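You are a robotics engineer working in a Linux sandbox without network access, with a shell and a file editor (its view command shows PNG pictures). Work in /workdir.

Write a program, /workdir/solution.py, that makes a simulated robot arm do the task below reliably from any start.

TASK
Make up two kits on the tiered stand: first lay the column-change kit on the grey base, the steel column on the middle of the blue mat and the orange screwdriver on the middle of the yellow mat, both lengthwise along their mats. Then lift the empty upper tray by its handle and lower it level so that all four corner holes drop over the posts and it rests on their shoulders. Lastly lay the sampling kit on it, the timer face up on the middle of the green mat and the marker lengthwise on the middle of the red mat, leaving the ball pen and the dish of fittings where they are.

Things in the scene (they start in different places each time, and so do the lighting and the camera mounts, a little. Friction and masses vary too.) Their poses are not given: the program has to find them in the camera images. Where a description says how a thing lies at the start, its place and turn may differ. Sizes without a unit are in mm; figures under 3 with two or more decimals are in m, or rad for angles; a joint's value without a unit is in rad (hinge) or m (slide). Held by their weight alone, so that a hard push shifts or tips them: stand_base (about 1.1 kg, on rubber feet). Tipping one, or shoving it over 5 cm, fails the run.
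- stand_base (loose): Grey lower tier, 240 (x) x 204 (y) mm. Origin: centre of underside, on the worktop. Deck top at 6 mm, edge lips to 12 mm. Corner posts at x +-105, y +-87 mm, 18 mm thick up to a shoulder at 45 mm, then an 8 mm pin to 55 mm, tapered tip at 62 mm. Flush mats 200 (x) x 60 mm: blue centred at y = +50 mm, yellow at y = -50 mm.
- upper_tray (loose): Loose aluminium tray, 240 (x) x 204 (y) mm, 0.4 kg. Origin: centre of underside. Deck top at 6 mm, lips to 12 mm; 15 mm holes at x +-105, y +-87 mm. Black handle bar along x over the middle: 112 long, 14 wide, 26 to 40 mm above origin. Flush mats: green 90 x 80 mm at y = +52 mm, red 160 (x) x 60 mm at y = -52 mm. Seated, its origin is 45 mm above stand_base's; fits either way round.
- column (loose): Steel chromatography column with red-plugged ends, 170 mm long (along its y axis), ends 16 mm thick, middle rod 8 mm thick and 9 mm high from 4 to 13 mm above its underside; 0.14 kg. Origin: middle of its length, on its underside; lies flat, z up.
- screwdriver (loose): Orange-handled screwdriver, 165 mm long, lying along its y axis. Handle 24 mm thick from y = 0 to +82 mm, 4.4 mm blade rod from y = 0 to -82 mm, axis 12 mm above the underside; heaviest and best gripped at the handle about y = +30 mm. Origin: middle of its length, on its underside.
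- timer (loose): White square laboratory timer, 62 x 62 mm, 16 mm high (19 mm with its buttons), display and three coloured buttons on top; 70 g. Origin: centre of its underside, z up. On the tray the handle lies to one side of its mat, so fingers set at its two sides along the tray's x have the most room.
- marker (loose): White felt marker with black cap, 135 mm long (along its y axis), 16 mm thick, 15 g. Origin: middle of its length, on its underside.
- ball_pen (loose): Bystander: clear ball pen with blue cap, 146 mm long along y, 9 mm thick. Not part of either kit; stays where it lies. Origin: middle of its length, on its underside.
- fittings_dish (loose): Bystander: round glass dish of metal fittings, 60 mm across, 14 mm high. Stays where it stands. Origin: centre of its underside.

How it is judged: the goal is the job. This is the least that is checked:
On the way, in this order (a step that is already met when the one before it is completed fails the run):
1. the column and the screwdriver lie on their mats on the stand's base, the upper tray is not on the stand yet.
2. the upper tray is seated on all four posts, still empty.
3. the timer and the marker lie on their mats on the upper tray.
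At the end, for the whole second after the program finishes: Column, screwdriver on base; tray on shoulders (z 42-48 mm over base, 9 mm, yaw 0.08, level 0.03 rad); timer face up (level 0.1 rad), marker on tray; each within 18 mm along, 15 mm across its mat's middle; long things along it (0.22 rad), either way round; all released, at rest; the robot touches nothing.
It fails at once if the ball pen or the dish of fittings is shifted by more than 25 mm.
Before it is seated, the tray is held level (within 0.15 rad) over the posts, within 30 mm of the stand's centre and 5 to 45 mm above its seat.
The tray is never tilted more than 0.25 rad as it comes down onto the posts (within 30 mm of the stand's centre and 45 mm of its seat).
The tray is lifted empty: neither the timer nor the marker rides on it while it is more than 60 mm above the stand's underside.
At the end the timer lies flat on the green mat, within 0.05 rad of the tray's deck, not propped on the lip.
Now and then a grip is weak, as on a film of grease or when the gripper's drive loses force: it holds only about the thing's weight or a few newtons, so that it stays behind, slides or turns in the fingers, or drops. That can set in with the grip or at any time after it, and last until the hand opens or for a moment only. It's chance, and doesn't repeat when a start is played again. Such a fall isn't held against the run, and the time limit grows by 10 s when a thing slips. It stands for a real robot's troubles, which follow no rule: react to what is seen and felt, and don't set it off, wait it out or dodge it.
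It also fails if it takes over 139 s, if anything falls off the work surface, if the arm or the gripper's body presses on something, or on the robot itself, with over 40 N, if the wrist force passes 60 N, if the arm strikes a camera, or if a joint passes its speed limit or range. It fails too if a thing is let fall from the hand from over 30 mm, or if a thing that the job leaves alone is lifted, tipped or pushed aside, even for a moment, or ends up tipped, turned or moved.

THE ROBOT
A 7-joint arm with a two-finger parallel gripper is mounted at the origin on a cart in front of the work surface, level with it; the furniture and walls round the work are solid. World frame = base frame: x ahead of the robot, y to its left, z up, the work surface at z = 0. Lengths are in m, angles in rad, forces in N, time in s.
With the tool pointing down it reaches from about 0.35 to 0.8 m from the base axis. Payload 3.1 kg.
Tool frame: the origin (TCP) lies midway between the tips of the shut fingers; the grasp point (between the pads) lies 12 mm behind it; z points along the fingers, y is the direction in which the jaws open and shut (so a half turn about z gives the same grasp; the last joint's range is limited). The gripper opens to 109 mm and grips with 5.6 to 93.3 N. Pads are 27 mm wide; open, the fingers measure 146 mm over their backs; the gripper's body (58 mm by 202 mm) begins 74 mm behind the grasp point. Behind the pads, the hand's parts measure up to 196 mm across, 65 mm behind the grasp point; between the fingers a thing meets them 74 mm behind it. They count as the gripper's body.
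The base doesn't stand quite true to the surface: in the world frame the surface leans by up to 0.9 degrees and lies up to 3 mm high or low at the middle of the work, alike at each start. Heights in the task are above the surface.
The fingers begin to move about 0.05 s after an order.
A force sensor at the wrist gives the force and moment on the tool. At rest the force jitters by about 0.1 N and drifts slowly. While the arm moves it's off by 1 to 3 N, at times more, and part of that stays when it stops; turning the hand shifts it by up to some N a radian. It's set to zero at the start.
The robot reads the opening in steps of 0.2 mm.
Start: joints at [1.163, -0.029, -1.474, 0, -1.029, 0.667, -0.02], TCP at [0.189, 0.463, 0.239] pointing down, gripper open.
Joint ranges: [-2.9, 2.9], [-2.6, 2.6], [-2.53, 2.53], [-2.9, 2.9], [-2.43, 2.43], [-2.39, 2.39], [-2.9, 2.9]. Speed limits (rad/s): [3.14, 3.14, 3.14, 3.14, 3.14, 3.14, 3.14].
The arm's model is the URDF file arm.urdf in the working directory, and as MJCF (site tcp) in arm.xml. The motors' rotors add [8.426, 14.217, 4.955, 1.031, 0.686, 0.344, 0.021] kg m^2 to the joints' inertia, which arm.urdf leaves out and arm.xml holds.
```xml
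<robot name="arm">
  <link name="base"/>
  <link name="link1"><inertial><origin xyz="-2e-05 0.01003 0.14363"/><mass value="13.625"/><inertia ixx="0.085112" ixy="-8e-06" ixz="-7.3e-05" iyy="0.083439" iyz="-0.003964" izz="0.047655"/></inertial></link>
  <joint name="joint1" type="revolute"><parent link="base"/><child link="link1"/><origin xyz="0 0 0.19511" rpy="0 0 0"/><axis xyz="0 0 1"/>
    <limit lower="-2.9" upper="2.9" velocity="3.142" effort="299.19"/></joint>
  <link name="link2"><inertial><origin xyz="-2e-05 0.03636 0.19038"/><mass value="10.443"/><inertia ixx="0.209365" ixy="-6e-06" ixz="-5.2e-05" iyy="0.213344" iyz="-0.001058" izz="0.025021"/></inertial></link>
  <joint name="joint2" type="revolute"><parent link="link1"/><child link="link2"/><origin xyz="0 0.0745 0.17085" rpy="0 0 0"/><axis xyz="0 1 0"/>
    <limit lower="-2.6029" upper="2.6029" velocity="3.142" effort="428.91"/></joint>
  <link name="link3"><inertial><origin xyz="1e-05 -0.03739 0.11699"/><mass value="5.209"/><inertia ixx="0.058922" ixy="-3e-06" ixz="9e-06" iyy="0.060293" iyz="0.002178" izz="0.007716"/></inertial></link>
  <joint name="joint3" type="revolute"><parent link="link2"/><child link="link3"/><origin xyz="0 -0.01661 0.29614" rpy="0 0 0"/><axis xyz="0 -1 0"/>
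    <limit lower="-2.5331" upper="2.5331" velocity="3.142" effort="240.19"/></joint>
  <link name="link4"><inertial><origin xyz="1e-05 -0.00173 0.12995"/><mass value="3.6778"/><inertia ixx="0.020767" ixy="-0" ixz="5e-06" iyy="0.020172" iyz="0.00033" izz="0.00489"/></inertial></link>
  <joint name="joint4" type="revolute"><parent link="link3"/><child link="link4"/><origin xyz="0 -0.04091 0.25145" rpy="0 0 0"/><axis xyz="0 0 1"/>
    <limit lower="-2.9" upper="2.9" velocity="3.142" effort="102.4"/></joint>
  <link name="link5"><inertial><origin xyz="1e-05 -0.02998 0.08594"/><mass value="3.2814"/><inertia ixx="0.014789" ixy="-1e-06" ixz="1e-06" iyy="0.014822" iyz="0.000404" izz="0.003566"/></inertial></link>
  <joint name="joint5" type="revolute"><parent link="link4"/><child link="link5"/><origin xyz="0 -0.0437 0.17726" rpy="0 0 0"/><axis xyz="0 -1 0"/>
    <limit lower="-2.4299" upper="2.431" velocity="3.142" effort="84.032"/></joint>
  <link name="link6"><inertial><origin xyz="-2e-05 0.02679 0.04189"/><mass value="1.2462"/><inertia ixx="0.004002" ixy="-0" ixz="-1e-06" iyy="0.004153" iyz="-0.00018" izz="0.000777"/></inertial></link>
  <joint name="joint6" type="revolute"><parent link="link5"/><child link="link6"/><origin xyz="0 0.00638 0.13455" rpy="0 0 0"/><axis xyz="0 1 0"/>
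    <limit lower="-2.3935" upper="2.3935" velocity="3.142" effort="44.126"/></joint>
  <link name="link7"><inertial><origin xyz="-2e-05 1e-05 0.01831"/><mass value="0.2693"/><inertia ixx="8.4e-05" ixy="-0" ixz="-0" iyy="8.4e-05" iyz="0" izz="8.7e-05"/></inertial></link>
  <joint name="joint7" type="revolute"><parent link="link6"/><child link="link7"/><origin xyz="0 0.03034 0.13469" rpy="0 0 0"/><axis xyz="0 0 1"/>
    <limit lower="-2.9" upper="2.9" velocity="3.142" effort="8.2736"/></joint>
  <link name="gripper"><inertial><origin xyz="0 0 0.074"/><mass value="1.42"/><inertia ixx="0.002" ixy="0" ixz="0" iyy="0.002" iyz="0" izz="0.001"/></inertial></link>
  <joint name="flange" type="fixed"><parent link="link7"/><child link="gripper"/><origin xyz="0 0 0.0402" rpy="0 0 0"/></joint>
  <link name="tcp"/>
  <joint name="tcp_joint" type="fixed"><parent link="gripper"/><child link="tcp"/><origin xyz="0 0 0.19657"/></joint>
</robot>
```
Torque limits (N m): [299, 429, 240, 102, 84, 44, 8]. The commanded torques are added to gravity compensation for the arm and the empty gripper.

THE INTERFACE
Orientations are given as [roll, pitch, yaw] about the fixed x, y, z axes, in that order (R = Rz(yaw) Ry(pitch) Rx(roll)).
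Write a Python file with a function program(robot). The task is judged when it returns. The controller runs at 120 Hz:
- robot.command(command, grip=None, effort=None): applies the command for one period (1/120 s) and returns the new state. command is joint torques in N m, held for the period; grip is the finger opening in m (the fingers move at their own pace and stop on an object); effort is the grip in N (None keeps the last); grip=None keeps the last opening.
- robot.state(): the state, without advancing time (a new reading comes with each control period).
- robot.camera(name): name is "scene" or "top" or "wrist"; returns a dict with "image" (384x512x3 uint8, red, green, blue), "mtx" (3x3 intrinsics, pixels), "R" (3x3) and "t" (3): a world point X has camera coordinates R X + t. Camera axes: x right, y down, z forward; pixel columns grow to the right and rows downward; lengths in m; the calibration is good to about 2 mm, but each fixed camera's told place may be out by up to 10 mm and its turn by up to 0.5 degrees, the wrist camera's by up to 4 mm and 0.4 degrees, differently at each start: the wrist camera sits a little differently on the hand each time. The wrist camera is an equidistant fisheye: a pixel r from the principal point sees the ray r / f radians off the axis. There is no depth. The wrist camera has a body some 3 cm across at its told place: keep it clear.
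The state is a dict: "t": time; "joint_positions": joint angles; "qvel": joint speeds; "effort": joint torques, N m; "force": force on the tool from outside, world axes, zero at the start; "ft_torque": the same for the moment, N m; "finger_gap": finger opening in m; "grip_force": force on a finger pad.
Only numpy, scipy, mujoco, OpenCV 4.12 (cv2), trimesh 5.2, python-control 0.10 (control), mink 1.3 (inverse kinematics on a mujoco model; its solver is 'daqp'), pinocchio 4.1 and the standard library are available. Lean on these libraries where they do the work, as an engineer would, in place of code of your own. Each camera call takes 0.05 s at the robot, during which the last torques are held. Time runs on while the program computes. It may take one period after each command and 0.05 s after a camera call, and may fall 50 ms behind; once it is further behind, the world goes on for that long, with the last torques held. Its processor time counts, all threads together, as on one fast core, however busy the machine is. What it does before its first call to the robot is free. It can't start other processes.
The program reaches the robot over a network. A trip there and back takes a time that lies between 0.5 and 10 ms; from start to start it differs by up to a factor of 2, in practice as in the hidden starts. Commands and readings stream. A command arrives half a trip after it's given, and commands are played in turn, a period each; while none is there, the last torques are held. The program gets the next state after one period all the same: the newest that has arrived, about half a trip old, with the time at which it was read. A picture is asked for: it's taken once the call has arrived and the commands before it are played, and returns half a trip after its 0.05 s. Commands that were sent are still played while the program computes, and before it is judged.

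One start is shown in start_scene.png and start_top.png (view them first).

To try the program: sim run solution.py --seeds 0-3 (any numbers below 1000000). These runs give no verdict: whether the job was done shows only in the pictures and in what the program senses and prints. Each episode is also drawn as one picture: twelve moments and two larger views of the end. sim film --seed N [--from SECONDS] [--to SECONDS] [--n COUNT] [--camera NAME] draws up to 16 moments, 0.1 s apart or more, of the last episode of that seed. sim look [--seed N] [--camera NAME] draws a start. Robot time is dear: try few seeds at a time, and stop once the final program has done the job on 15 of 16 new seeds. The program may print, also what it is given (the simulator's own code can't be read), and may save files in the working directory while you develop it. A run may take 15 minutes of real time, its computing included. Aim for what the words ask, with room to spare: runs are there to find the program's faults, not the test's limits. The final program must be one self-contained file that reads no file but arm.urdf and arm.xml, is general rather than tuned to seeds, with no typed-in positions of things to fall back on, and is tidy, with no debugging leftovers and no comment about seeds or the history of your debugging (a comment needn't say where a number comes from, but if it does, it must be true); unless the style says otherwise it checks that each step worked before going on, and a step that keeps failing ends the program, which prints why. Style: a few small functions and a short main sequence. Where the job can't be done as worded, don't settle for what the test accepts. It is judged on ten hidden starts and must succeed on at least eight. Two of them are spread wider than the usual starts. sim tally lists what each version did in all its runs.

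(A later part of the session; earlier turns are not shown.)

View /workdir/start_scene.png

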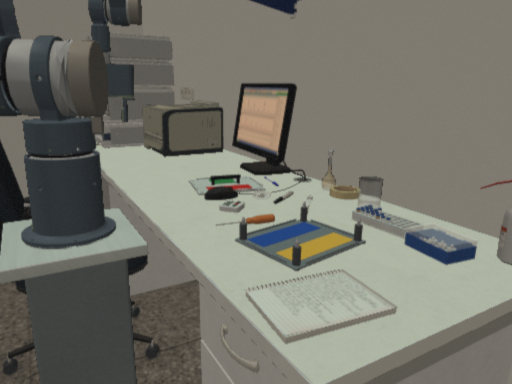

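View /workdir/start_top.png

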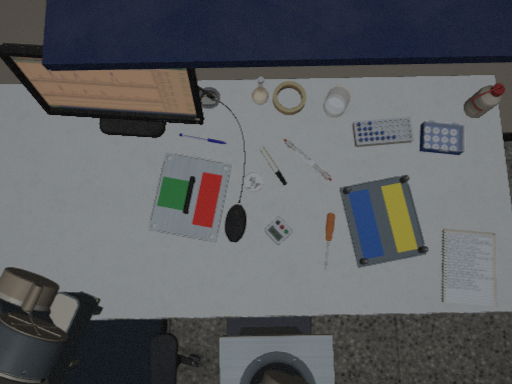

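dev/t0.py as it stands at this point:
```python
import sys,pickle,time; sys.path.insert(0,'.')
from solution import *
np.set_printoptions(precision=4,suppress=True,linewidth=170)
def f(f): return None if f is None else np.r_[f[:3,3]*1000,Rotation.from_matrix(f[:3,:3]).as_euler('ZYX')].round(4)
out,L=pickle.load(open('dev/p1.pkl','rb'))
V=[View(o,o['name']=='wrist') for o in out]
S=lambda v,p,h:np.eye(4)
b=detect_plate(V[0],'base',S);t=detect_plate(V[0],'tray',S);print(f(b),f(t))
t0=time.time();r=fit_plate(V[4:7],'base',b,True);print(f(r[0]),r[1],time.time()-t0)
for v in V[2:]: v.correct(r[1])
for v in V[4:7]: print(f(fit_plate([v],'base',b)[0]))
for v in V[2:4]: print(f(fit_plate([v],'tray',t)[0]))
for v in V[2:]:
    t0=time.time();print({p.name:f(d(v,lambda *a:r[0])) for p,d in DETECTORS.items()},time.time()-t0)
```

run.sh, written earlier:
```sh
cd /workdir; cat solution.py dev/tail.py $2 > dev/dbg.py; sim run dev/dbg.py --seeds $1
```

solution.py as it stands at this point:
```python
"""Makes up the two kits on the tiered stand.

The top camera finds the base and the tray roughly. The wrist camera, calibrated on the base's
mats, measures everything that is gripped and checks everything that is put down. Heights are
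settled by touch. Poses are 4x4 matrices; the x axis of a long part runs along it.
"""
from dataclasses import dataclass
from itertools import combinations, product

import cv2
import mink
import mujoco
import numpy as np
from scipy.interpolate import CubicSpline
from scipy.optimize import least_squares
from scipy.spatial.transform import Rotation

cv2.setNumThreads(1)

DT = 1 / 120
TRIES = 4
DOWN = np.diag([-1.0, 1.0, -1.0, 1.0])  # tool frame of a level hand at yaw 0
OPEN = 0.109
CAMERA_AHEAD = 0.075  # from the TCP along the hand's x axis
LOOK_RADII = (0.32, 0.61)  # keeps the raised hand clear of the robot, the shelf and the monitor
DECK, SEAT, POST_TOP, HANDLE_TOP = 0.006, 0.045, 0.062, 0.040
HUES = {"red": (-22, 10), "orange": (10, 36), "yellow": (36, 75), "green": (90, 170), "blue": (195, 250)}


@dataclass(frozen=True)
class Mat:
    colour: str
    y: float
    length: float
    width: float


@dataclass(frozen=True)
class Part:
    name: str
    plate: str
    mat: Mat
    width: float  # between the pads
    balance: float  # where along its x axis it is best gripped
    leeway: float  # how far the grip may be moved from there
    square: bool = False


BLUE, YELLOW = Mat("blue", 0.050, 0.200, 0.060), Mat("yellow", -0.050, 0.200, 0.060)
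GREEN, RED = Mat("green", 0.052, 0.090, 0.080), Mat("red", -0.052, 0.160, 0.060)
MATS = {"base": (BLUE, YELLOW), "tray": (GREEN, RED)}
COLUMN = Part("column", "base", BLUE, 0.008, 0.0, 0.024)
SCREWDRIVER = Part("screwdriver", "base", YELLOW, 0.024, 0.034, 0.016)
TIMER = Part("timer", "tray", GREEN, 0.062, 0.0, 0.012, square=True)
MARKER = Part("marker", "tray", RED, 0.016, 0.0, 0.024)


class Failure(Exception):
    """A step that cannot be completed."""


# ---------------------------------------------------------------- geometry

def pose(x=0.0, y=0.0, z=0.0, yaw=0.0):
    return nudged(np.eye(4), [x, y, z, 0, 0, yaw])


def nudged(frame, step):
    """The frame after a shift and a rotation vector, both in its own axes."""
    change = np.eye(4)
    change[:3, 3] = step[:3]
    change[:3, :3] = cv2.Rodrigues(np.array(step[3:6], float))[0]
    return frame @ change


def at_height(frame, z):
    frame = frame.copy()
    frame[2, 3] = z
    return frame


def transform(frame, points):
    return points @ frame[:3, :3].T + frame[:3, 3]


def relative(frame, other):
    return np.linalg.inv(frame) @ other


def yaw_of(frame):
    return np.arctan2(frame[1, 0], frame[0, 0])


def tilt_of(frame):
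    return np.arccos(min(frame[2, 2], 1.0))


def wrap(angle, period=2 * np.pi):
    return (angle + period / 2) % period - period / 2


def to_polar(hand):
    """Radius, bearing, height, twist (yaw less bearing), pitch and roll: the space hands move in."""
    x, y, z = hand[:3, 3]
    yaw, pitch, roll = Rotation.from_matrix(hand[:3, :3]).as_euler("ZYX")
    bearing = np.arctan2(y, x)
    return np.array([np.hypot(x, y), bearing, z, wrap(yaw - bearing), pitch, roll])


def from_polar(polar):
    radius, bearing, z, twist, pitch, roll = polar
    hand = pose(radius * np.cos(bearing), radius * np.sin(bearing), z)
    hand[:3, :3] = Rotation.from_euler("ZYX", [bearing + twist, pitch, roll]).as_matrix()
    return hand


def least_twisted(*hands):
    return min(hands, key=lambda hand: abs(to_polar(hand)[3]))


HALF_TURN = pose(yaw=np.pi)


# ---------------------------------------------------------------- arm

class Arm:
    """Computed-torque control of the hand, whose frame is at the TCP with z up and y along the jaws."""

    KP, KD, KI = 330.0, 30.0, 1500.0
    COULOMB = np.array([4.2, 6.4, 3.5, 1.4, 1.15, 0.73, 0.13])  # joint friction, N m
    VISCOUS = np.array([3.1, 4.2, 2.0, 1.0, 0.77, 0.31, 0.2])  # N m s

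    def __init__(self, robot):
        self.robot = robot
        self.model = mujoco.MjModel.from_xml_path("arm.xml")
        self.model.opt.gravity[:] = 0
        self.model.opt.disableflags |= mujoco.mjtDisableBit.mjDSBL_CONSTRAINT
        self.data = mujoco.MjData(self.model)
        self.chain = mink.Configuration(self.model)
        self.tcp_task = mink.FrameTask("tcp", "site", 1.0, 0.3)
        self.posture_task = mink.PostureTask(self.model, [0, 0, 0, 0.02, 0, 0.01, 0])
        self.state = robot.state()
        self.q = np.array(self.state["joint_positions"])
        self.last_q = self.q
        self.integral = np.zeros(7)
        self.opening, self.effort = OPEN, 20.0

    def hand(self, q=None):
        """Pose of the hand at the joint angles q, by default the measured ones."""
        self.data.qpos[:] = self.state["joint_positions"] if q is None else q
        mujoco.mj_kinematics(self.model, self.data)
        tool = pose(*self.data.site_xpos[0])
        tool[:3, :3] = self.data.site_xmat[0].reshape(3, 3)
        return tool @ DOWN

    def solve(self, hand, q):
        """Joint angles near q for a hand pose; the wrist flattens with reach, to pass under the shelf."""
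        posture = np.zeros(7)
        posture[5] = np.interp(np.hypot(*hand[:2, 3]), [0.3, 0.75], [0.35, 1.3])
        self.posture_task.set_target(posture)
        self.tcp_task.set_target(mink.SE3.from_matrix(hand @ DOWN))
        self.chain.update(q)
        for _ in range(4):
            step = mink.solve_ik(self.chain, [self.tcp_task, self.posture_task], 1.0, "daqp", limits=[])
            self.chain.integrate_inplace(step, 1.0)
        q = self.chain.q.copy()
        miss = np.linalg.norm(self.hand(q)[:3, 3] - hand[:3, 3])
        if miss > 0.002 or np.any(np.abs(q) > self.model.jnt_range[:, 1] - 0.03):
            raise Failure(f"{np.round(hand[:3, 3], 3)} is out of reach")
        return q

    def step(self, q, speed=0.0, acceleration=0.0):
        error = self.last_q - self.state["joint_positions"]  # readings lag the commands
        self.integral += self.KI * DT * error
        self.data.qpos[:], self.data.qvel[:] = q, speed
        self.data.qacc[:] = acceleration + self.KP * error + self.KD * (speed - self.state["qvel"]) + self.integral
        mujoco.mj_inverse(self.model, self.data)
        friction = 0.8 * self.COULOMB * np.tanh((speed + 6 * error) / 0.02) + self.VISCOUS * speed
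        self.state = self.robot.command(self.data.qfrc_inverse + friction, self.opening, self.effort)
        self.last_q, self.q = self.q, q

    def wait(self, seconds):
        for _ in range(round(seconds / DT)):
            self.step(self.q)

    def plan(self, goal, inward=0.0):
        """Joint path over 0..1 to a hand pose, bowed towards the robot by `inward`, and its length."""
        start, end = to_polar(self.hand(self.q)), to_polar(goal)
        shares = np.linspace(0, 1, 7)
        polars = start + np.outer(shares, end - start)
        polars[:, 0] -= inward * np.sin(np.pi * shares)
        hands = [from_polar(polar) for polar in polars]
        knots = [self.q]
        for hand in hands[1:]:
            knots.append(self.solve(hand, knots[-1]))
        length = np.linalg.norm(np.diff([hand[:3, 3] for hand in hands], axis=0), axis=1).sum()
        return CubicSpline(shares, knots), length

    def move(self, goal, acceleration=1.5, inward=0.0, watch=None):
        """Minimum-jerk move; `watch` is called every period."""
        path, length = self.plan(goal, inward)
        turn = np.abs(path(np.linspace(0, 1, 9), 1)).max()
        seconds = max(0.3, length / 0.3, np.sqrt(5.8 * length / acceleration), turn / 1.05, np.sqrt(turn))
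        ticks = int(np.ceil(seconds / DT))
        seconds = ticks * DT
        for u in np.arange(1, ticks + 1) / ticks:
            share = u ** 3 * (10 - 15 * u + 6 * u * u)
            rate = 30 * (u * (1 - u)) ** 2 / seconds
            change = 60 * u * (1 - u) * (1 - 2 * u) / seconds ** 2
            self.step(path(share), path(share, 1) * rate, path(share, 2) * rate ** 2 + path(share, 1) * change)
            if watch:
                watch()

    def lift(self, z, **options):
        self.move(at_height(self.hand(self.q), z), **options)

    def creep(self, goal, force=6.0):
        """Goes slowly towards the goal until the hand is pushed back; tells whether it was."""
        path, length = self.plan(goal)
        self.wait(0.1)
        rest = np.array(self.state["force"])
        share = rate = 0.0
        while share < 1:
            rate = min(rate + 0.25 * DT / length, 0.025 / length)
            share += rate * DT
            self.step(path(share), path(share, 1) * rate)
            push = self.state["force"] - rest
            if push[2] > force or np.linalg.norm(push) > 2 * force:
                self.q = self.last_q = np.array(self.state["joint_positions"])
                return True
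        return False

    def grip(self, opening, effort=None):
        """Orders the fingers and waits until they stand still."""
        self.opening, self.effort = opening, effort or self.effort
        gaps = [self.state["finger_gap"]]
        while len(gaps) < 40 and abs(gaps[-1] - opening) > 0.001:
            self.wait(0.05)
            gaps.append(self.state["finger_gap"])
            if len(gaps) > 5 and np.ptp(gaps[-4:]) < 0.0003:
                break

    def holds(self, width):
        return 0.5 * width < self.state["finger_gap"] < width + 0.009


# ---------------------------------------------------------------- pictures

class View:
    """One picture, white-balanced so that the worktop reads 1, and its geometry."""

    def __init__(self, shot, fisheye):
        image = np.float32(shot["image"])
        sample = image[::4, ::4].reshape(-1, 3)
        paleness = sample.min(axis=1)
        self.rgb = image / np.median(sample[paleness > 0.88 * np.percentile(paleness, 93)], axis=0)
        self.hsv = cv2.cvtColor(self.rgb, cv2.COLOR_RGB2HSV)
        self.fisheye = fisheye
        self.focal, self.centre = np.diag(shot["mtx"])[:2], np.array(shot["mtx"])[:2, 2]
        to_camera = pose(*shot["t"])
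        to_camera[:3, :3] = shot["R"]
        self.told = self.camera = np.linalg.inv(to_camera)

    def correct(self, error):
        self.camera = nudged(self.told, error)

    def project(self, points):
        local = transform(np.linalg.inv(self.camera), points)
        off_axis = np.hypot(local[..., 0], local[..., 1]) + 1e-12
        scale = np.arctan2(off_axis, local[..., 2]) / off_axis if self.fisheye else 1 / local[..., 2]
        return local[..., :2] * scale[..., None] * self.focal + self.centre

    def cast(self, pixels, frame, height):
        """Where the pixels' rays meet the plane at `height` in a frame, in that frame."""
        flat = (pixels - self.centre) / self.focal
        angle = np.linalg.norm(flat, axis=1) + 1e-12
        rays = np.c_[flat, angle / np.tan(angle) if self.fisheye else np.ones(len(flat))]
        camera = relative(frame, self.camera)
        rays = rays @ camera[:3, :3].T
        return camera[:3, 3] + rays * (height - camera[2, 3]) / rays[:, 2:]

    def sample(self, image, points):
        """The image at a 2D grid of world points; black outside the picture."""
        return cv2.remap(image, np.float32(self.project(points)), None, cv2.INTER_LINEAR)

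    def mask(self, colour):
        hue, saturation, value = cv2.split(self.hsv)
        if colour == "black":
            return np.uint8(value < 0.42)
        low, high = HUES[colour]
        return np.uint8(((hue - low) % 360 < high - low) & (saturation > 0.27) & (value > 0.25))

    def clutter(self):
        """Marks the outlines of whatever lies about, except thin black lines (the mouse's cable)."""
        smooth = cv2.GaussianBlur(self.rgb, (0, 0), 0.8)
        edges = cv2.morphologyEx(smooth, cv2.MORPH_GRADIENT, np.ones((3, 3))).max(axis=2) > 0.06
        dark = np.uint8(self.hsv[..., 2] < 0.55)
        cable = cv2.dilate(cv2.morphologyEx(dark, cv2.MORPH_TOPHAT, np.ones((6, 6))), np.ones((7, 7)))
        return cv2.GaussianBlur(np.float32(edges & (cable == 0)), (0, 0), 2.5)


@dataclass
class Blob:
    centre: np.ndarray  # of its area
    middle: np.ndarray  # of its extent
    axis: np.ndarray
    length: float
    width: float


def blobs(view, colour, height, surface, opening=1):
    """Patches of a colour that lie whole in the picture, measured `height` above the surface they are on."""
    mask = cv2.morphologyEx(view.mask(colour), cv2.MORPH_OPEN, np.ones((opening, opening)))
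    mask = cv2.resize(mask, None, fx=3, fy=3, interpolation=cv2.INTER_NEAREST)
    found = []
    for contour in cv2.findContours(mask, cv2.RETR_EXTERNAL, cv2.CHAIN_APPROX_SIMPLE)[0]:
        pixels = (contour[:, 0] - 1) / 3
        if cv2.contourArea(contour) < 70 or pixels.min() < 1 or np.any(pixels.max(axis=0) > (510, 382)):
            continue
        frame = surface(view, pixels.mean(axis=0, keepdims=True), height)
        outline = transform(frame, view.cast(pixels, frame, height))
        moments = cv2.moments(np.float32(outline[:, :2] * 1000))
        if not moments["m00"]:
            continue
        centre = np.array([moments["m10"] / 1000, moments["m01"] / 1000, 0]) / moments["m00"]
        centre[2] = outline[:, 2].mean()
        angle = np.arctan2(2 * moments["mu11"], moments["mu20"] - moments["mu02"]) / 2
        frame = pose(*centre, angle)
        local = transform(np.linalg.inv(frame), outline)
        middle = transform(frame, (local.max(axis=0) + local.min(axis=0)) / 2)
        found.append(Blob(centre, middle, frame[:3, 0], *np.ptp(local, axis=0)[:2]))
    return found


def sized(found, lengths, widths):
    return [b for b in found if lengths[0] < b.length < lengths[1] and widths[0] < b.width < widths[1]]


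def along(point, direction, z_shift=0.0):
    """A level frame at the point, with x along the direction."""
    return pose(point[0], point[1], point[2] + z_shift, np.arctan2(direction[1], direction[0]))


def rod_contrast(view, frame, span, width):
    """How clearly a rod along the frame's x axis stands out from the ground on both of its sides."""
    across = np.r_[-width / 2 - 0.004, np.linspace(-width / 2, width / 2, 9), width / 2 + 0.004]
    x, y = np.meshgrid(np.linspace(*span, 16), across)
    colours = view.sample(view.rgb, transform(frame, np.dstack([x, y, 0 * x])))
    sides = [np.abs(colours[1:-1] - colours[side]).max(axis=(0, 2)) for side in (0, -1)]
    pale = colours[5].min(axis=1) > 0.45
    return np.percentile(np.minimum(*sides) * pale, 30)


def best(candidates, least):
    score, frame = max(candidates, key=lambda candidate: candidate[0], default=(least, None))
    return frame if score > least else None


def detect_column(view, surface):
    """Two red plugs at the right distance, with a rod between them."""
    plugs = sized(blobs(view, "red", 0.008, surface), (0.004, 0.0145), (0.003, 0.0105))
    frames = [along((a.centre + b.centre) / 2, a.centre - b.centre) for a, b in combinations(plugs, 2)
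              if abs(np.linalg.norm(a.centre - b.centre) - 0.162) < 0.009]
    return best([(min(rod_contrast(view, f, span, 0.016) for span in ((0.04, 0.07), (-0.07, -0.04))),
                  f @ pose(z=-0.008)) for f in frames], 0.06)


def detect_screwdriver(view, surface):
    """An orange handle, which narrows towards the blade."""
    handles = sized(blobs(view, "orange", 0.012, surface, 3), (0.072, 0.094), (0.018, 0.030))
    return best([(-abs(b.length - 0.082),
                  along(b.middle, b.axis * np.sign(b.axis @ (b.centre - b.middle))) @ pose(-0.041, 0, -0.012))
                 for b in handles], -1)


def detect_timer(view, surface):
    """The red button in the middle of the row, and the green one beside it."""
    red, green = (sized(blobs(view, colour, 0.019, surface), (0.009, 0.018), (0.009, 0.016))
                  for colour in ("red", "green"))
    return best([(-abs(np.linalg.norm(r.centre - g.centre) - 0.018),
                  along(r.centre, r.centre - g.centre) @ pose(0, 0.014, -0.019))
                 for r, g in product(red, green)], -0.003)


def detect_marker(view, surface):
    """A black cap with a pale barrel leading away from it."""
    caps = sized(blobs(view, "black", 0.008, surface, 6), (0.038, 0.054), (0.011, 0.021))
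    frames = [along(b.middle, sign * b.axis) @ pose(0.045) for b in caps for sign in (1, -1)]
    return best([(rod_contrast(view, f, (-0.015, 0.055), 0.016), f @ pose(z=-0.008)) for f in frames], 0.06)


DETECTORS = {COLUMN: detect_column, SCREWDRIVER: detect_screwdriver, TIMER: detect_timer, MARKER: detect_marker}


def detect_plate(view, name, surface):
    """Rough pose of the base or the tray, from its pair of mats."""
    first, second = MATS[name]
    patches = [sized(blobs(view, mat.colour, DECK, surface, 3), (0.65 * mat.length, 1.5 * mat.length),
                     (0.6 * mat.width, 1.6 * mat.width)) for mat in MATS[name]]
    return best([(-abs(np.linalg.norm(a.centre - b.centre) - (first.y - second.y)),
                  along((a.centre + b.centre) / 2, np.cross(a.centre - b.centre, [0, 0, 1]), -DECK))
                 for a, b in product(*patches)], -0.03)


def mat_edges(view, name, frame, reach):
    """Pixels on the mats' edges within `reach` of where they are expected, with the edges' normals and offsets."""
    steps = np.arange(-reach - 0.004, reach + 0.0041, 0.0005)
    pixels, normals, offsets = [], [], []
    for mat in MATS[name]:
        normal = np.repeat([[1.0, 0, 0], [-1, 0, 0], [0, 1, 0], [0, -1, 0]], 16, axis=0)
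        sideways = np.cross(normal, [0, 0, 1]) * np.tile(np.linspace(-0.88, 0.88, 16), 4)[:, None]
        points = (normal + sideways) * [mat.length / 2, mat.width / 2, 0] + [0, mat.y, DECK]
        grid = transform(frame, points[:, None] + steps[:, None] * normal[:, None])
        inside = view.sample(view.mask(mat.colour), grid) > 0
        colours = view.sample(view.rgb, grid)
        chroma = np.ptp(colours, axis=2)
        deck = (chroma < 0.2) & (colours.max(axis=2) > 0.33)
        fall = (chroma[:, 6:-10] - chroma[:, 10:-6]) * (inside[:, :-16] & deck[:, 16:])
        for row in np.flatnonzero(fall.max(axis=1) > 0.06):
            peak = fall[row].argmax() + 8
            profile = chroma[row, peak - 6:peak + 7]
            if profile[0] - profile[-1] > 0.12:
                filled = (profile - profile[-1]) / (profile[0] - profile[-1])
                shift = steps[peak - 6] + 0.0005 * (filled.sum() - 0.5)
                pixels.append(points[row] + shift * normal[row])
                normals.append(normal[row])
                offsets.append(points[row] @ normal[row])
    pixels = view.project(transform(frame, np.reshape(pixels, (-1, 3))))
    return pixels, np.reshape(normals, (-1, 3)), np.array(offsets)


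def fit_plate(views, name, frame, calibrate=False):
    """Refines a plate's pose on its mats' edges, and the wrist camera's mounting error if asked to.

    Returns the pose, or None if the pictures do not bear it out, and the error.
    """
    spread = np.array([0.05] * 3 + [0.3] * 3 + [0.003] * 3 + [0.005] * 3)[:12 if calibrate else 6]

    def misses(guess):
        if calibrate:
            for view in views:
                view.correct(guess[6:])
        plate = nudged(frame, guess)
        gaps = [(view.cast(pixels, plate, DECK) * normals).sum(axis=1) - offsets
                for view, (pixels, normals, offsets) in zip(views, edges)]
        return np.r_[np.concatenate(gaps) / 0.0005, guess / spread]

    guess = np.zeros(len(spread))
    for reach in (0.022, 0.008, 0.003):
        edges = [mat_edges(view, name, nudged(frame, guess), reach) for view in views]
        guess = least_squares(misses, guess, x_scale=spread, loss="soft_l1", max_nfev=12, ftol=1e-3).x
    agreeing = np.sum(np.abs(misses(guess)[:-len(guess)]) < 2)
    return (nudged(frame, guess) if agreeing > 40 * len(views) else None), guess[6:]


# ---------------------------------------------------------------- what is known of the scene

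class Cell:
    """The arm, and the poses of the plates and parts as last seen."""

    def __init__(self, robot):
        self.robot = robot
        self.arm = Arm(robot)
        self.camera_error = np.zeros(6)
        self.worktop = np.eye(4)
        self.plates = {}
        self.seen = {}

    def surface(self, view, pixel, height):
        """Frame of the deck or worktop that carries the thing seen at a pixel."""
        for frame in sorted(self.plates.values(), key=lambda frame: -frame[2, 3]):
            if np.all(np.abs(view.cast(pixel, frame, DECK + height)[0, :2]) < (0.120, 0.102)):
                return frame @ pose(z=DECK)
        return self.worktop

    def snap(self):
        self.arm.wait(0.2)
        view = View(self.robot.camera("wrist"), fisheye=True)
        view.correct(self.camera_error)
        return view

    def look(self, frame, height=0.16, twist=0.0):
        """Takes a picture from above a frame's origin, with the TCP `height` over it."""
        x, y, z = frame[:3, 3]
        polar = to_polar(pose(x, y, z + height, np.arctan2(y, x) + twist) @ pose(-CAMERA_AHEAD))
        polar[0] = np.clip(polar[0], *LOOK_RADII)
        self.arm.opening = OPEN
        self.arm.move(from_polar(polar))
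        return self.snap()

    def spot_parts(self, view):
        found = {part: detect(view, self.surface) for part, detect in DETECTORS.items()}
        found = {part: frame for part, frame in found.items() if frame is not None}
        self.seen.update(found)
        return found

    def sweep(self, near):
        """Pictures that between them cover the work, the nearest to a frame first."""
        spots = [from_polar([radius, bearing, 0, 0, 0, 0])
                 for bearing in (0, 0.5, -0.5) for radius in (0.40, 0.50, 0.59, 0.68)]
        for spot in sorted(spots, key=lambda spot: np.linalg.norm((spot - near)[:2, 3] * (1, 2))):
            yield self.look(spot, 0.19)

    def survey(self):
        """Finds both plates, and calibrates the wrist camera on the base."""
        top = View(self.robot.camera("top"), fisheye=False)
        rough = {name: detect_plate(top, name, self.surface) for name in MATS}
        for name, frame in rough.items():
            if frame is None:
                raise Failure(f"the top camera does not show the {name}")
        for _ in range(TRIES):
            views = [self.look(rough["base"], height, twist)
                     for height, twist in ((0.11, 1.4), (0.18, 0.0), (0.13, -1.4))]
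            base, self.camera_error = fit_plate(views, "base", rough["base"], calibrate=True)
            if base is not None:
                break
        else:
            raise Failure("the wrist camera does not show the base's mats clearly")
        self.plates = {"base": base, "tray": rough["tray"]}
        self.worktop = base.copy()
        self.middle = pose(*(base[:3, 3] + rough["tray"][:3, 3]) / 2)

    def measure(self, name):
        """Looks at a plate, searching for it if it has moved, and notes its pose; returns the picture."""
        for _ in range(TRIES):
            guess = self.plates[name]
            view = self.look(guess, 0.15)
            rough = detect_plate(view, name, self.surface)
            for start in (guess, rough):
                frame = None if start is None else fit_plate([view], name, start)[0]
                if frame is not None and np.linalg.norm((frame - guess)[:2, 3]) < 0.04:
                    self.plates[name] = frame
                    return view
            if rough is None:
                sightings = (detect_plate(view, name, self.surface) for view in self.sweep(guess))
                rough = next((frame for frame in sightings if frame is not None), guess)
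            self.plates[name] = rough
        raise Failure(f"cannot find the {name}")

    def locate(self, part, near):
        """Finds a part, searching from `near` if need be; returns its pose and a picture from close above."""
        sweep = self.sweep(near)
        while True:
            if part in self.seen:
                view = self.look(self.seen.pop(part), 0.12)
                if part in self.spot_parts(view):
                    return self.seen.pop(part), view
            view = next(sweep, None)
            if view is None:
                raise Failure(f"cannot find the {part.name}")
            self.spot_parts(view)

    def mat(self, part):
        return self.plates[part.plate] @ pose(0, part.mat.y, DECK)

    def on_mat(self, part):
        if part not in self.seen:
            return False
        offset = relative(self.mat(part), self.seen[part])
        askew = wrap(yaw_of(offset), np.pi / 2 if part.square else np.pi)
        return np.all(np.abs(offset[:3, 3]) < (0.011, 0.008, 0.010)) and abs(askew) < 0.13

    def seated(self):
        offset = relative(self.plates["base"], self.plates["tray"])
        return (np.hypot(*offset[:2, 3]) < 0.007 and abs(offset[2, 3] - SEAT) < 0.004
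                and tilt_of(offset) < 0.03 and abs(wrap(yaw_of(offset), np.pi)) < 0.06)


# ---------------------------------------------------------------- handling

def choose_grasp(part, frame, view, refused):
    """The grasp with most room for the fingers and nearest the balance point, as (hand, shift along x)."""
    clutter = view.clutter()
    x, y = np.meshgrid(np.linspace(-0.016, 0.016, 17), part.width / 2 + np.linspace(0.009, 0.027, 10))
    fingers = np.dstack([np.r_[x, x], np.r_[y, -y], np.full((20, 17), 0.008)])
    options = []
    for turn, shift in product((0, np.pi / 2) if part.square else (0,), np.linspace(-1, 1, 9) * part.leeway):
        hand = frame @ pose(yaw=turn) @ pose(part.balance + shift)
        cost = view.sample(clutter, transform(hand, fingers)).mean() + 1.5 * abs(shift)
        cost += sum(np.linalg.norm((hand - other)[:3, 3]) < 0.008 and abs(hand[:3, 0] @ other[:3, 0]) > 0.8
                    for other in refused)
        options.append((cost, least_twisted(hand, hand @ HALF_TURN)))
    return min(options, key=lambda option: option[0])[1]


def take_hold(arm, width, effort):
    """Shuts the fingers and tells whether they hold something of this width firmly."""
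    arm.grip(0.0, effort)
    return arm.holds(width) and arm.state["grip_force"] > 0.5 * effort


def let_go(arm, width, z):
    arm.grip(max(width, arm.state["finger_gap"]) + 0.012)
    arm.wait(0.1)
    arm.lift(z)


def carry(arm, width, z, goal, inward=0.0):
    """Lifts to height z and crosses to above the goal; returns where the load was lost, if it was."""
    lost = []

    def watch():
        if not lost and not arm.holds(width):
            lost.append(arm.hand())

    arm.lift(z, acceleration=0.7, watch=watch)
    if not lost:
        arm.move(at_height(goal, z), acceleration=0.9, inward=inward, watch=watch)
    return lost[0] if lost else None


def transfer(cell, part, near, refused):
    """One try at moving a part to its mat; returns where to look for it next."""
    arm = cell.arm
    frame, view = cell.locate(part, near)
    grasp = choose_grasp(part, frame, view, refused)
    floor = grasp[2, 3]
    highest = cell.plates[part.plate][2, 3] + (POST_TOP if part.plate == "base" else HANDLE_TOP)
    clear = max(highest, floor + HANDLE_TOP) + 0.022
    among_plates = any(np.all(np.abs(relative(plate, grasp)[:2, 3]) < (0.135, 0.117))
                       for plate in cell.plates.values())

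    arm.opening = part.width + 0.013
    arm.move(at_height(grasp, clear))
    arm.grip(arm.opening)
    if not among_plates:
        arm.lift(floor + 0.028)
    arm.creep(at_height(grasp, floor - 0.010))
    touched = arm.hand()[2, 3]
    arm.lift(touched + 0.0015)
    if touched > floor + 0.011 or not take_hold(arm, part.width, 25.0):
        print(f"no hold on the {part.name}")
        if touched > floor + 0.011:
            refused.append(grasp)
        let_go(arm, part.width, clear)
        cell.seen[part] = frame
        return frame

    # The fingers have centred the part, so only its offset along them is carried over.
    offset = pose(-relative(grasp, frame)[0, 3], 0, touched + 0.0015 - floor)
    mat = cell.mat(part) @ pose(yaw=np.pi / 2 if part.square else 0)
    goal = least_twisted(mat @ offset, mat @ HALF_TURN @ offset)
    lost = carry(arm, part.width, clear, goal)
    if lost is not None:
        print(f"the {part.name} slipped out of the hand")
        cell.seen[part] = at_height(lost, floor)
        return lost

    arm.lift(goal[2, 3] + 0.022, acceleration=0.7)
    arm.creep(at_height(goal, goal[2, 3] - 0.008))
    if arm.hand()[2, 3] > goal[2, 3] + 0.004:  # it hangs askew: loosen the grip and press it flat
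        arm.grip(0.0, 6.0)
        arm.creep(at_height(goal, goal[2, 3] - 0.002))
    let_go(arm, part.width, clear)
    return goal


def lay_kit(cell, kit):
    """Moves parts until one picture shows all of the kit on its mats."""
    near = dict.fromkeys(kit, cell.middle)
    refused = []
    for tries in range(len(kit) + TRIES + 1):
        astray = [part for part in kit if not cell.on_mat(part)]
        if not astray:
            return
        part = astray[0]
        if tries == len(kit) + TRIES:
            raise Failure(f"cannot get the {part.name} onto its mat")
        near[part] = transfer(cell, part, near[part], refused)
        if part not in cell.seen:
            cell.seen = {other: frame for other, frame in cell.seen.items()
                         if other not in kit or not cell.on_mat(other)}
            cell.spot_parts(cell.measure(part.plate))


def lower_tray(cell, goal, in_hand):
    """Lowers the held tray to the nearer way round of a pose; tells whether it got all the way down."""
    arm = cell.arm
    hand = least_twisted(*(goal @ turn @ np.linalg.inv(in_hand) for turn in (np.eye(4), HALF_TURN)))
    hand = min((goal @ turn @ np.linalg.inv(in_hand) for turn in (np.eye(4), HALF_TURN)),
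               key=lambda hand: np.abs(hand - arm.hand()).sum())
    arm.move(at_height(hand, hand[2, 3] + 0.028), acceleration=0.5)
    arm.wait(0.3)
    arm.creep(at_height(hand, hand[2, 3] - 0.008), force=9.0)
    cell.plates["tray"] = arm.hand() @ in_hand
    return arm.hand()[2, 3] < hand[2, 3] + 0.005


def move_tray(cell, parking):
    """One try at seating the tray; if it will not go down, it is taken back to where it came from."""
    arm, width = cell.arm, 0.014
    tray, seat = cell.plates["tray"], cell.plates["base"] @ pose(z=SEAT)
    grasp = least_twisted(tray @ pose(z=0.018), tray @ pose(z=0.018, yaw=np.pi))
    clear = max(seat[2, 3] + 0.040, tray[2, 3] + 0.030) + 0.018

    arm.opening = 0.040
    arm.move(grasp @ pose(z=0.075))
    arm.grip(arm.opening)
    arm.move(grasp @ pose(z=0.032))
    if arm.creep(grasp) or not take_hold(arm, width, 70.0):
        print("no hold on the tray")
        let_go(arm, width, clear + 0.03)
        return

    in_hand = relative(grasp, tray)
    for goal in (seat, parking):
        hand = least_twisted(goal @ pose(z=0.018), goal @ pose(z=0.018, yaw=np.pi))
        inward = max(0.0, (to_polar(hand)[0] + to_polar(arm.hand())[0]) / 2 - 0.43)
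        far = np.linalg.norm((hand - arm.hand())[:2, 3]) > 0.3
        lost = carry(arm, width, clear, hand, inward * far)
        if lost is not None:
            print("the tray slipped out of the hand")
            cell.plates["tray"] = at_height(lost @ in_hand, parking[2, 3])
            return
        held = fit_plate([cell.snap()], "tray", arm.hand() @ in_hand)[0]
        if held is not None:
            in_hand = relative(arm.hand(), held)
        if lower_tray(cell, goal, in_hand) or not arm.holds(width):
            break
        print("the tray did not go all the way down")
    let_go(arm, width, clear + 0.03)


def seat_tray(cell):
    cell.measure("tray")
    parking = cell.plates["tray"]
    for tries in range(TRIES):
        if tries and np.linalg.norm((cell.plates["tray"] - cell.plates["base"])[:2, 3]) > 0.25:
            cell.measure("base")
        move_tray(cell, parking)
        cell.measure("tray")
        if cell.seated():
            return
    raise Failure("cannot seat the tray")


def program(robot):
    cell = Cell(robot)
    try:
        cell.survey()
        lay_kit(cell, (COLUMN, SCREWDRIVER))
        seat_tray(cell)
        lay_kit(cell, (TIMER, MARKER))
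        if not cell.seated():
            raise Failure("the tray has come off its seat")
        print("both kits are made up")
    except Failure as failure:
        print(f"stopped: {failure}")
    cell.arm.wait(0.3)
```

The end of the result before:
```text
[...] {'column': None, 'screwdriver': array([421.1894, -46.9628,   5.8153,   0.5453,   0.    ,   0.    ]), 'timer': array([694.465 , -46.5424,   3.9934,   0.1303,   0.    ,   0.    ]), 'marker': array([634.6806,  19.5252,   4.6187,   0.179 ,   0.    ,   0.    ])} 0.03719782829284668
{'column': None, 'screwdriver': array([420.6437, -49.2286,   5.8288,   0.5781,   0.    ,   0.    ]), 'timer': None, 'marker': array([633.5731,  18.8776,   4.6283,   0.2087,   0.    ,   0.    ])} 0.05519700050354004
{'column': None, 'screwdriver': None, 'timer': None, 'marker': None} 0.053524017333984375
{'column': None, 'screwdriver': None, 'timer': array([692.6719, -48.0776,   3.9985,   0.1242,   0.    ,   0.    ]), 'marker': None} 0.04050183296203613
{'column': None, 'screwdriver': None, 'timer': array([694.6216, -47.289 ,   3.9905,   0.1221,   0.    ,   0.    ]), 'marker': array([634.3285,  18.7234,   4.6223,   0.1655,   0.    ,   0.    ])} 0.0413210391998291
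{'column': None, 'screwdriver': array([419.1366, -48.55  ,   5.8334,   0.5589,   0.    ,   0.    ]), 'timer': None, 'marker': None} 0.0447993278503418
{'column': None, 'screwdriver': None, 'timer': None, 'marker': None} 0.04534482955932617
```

```bash
cd /workdir; cat >> dev/t0.py <<'E'
for v in V[3:7]:
    B=blobs(v,'red',.008,lambda *a:r[0])
    for b in B: print(b.centre,round(b.length,4),round(b.width,4))
    for a,b in combinations(B,2):
        d=np.linalg.norm(a.centre-b.centre)
        if abs(d-.162)<.02: print('  d',d,[rod_contrast(v,along((a.centre+b.centre)/2,a.centre-b.centre),s,.016) for s in((.04,.07),(-.07,-.04))])
    print()
cv2.imwrite('m.png',np.vstack([np.hstack([np.uint8(np.clip(v.rgb[...,::-1]*200,0,255)),cv2.cvtColor(np.uint8(v.clutter()*255),cv2.COLOR_GRAY2BGR),np.dstack([v.mask('black')*255,v.mask('orange')*255,v.mask('red')*255])]) for v in (V[3],V[6],V[9])]))
E
python3 dev/t0.py | tail -n +16
```

View /workdir/m.png

```text
[ 0.4768 -0.1509  0.014 ] 0.0075 0.0056
[ 0.6432 -0.0799  0.0125] 0.0094 0.0065
[ 0.7006 -0.0642  0.012 ] 0.0132 0.0123
  d 0.18093254822835467 [np.float32(0.4182104), np.float32(0.41215822)]

[ 0.4777 -0.1504  0.014 ] 0.0105 0.0068

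[ 0.478  -0.1505  0.014 ] 0.0124 0.0082

[ 0.4776 -0.1502  0.014 ] 0.0106 0.0066
[ 0.6451 -0.0788  0.0125] 0.0072 0.0052
[ 0.7041 -0.0579  0.0119] 0.0138 0.0126
```

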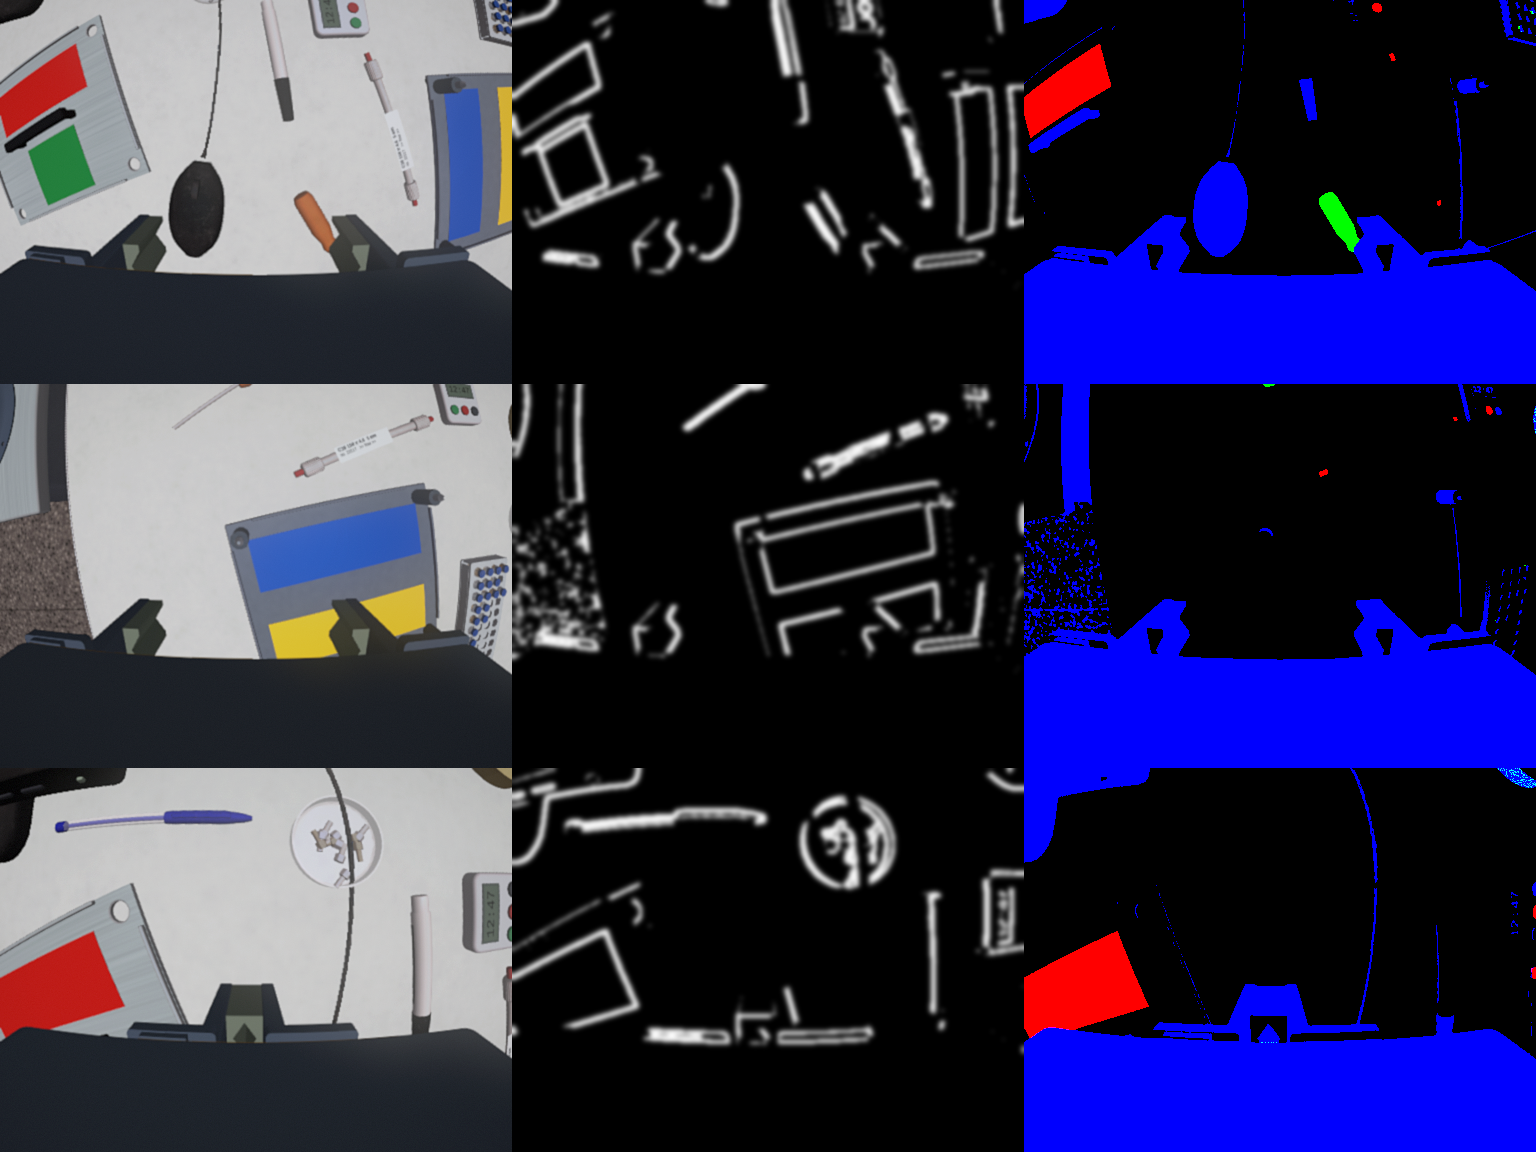

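```bash
cd /workdir; python3 - <<'E'
s=open('solution.py').read()
def R(a,b):
    global s
    assert s.count(a)==1,a
    s=s.replace(a,b)
R('- 0.162) < 0.009','- 0.181) < 0.009')
R('''        hue, saturation, value = cv2.split(self.hsv)
        if colour == "black":
            return np.uint8(value < 0.42)
''','''        hue, saturation, value = cv2.split(self.hsv)
        if colour in SHADES:
            return np.uint8(value < SHADES[colour])
''')
R('''"blue": (195, 250)}
''','''"blue": (195, 250)}
SHADES = {"black": 0.30, "dark": 0.42, "glossy black": 0.55}  # upper limits, the worktop being 1
''')
R('''    caps = sized(blobs(view, "black", 0.008, surface, 6), (0.038, 0.054), (0.011, 0.021))
''','''    patches = [b for shade in SHADES for b in blobs(view, shade, 0.008, surface, 5)]
    caps = sized(patches, (0.040, 0.054), (0.012, 0.021))
''')
R('''        smooth = cv2.GaussianBlur(self.rgb, (0, 0), 0.8)
''','''        filled = cv2.morphologyEx(self.rgb, cv2.MORPH_CLOSE, np.ones((7, 7)))
        cable = cv2.dilate(np.uint8(filled.max(axis=2) - self.hsv[..., 2] > 0.4), np.ones((5, 5)))
        smooth = cv2.GaussianBlur(np.where(cable[..., None], filled, self.rgb), (0, 0), 0.8)
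''')
R('''        dark = np.uint8(self.hsv[..., 2] < 0.55)
        cable = cv2.dilate(cv2.morphologyEx(dark, cv2.MORPH_TOPHAT, np.ones((6, 6))), np.ones((7, 7)))
        return cv2.GaussianBlur(np.float32(edges & (cable == 0)), (0, 0), 2.5)
''','''        return cv2.GaussianBlur(np.float32(edges | (smooth.max(axis=2) < SHADES["dark"])), (0, 0), 2.5)
''')
R('''    sides = [np.abs(colours[1:-1] - colours[side]).max(axis=(0, 2)) for side in (0, -1)]
    pale = colours[5].min(axis=1) > 0.45
    return np.percentile(np.minimum(*sides) * pale, 30)
''','''    rod, ground = colours[1:-1], colours[[0, -1]]
    contrast = np.abs(rod - np.clip(rod, ground.min(axis=0), ground.max(axis=0))).max(axis=(0, 2))
    pale = rod[3:6].min(axis=2).max(axis=0) > 0.55
    return np.percentile(contrast * pale, 30)
''')
R('''        self.middle = pose(*(base[:3, 3] + rough["tray"][:3, 3]) / 2)
''','''        self.measure("tray")
        self.worktop = plane_under(self.plates.values())
''')
R('dict.fromkeys(kit, cell.middle)','dict.fromkeys(kit, cell.worktop)')
R('''def least_twisted(''','''def plane_under(plates):
    """Frame of the plane that best fits the plates' undersides, with its origin midway between them."""
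    corners = np.array([[x, y, 0] for x in (-0.1, 0.1) for y in (-0.1, 0.1)])
    points = np.vstack([transform(plate, corners) for plate in plates])
    middle = points.mean(axis=0)
    slope = np.linalg.lstsq((points - middle)[:, :2], (points - middle)[:, 2], rcond=None)[0]
    return nudged(np.eye(4), [*middle, slope[1], -slope[0], 0])


def least_twisted(''')
R('''    hand = least_twisted(*(goal @ turn @ np.linalg.inv(in_hand) for turn in (np.eye(4), HALF_TURN)))
''','')
R('''balance point, as (hand, shift along x).''','''balance point, unlike any refused.''')
open('solution.py','w').write(s)
E
sed -i "s/'black'/'dark'/; s/-.162/-.181/" dev/t0.py; python3 dev/t0.py | sed -n 8,15p; bash dev/run.sh 1
```

```text
{'column': None, 'screwdriver': None, 'timer': None, 'marker': None} 0.030429363250732422
{'column': array([ 560.032 , -115.4114,    5.2537,   -2.7386,    0.    ,    0.    ]), 'screwdriver': array([421.1894, -46.9628,   5.8153,   0.5453,   0.    ,   0.    ]), 'timer': array([694.465 , -46.5424,   3.9934,   0.1303,   0.    ,   0.    ]), 'marker': array([635.7362,  20.5548,   4.607 ,   0.1785,   0.    ,   0.    ])} 0.03556227684020996
{'column': None, 'screwdriver': array([420.6437, -49.2286,   5.8288,   0.5781,   0.    ,   0.    ]), 'timer': None, 'marker': None} 0.031012773513793945
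{'column': None, 'screwdriver': None, 'timer': None, 'marker': None} 0.03084421157836914
{'column': array([ 561.359 , -114.485 ,    5.2376,   -2.7385,    0.    ,    0.    ]), 'screwdriver': None, 'timer': array([692.6719, -48.0776,   3.9985,   0.1242,   0.    ,   0.    ]), 'marker': None} 0.03024768829345703
{'column': None, 'screwdriver': None, 'timer': array([694.6216, -47.289 ,   3.9905,   0.1221,   0.    ,   0.    ]), 'marker': array([635.1581,  19.6001,   4.6097,   0.168 ,   0.    ,   0.    ])} 0.0371859073638916
{'column': None, 'screwdriver': array([419.1366, -48.55  ,   5.8334,   0.5589,   0.    ,   0.    ]), 'timer': None, 'marker': None} 0.031180143356323242
{'column': None, 'screwdriver': None, 'timer': None, 'marker': None} 0.028014421463012695
seed 1: ran (72.75 s, 0.53 s of it while the program computed)
  peaks (forces smoothed over 0.04 s; joint_speed as a share of its limit): {'wrist_N': 16.94, 'joint_speed': 0.62}
  printed:
      fit base [ 531.62   -280.3601    5.9962    0.1814    0.0078   -0.0019] [ 0.0026 -0.0004 -0.0001  0.0026  0.0017  0.0005] cpu 0.21
      fit tray [573.6151 310.2036   0.1276   1.8905   0.0044   0.0025]  cpu 0.06
    column [ 560.3787 -115.3164    4.2061   -2.7394    0.        0.    ] grasp [-0.      3.1416]
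      t=14.0 creep True z 3.8 goal -5.8 xyerr [0. 0.] [-1.2  0.8 14. ] gap 20.9
      hold True gap 8.8 f 25.0
      t=18.1 creep True z 11.1 goal 5.0 xyerr [ 0.4 -0. ] [-1.6  1.3 14.2] gap 8.8
      fit base [ 531.5839 -280.3341    5.9483    0.1812    0.0077   -0.0008]  cpu 0.05
      on mat column [ 0.9825 -0.803   0.0003 -3.1398]
    screwdriver [420.283  -47.7509   3.8664   0.5617   0.       0.    ] grasp [34.  0.]
      t=23.9 creep True z 3.8 goal -6.1 xyerr [-0.1  0.2] [-0.6  0.3  7.1] gap 37.0
      hold True gap 22.7 f 25.0
      t=28.6 creep True z 12.7 goal 5.2 xyerr [ 0.1 -0. ] [-1.3 -0.5  9.4] gap 22.7
      fit base [ 531.6209 -280.3368    5.8833    0.1812    0.0096   -0.    ]  cpu 0.05
      on mat column [ 1.255  -0.6385  0.0004 -3.1374]
      on mat screwdriver [ 0.347  -0.0927 -0.3916 -0.0055]
      fit tray [573.592  310.2763   0.0987   1.89     0.0049   0.0037]  cpu 0.05
      t=35.9 creep False z 18.1 goal 18.1 xyerr [-0.1  0.1] [0.1 0.9 0.4] gap 40.0
      hold True gap 13.6 f 70.0
      fit tray [ 531.6047 -280.4677   91.962     0.1839    0.005     0.0011]  cpu 0.05
      t=41.5 creep True z 67.6 goal 59.8 xyerr [ 0.4 -0.1] [-1.9  0.9 12.7] gap 13.6
      fit tray [ 533.4789 -280.7477   49.606     0.1821    0.0094   -0.0078]  cpu 0.06
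      seated? [ 1.3353 -0.7395 43.7375  0.0009 -0.0001 -0.0077]
    timer [695.0866 -47.6605   3.1152   0.1272   0.       0.    ] grasp [ 0.     -1.5708]
      t=48.0 creep True z 2.9 goal -6.9 xyerr [-0. -0.] [0.9 0.5 6.7] gap 75.0
      hold True gap 62.0 f 25.0
      t=52.4 creep True z 57.6 goal 48.5 xyerr [-0.1 -0.1] [-0.8  0.4  7.5] gap 62.0
      fit tray [ 533.4602 -280.7527   49.6299    0.182     0.0094   -0.0074]  cpu 0.04
      on mat timer [ 1.26   -1.0925  0.1074 -0.012 ]
      on mat timer [ 1.0538 -1.0139  0.1158 -0.0173]
      on mat timer [ 1.3251 -0.8909  0.1169 -0.015 ]
    stopped: cannot find the timer
    record 035a13cb
seed 1 drawn, picture: /workdir/pics/film_3_1.png
1 run
```

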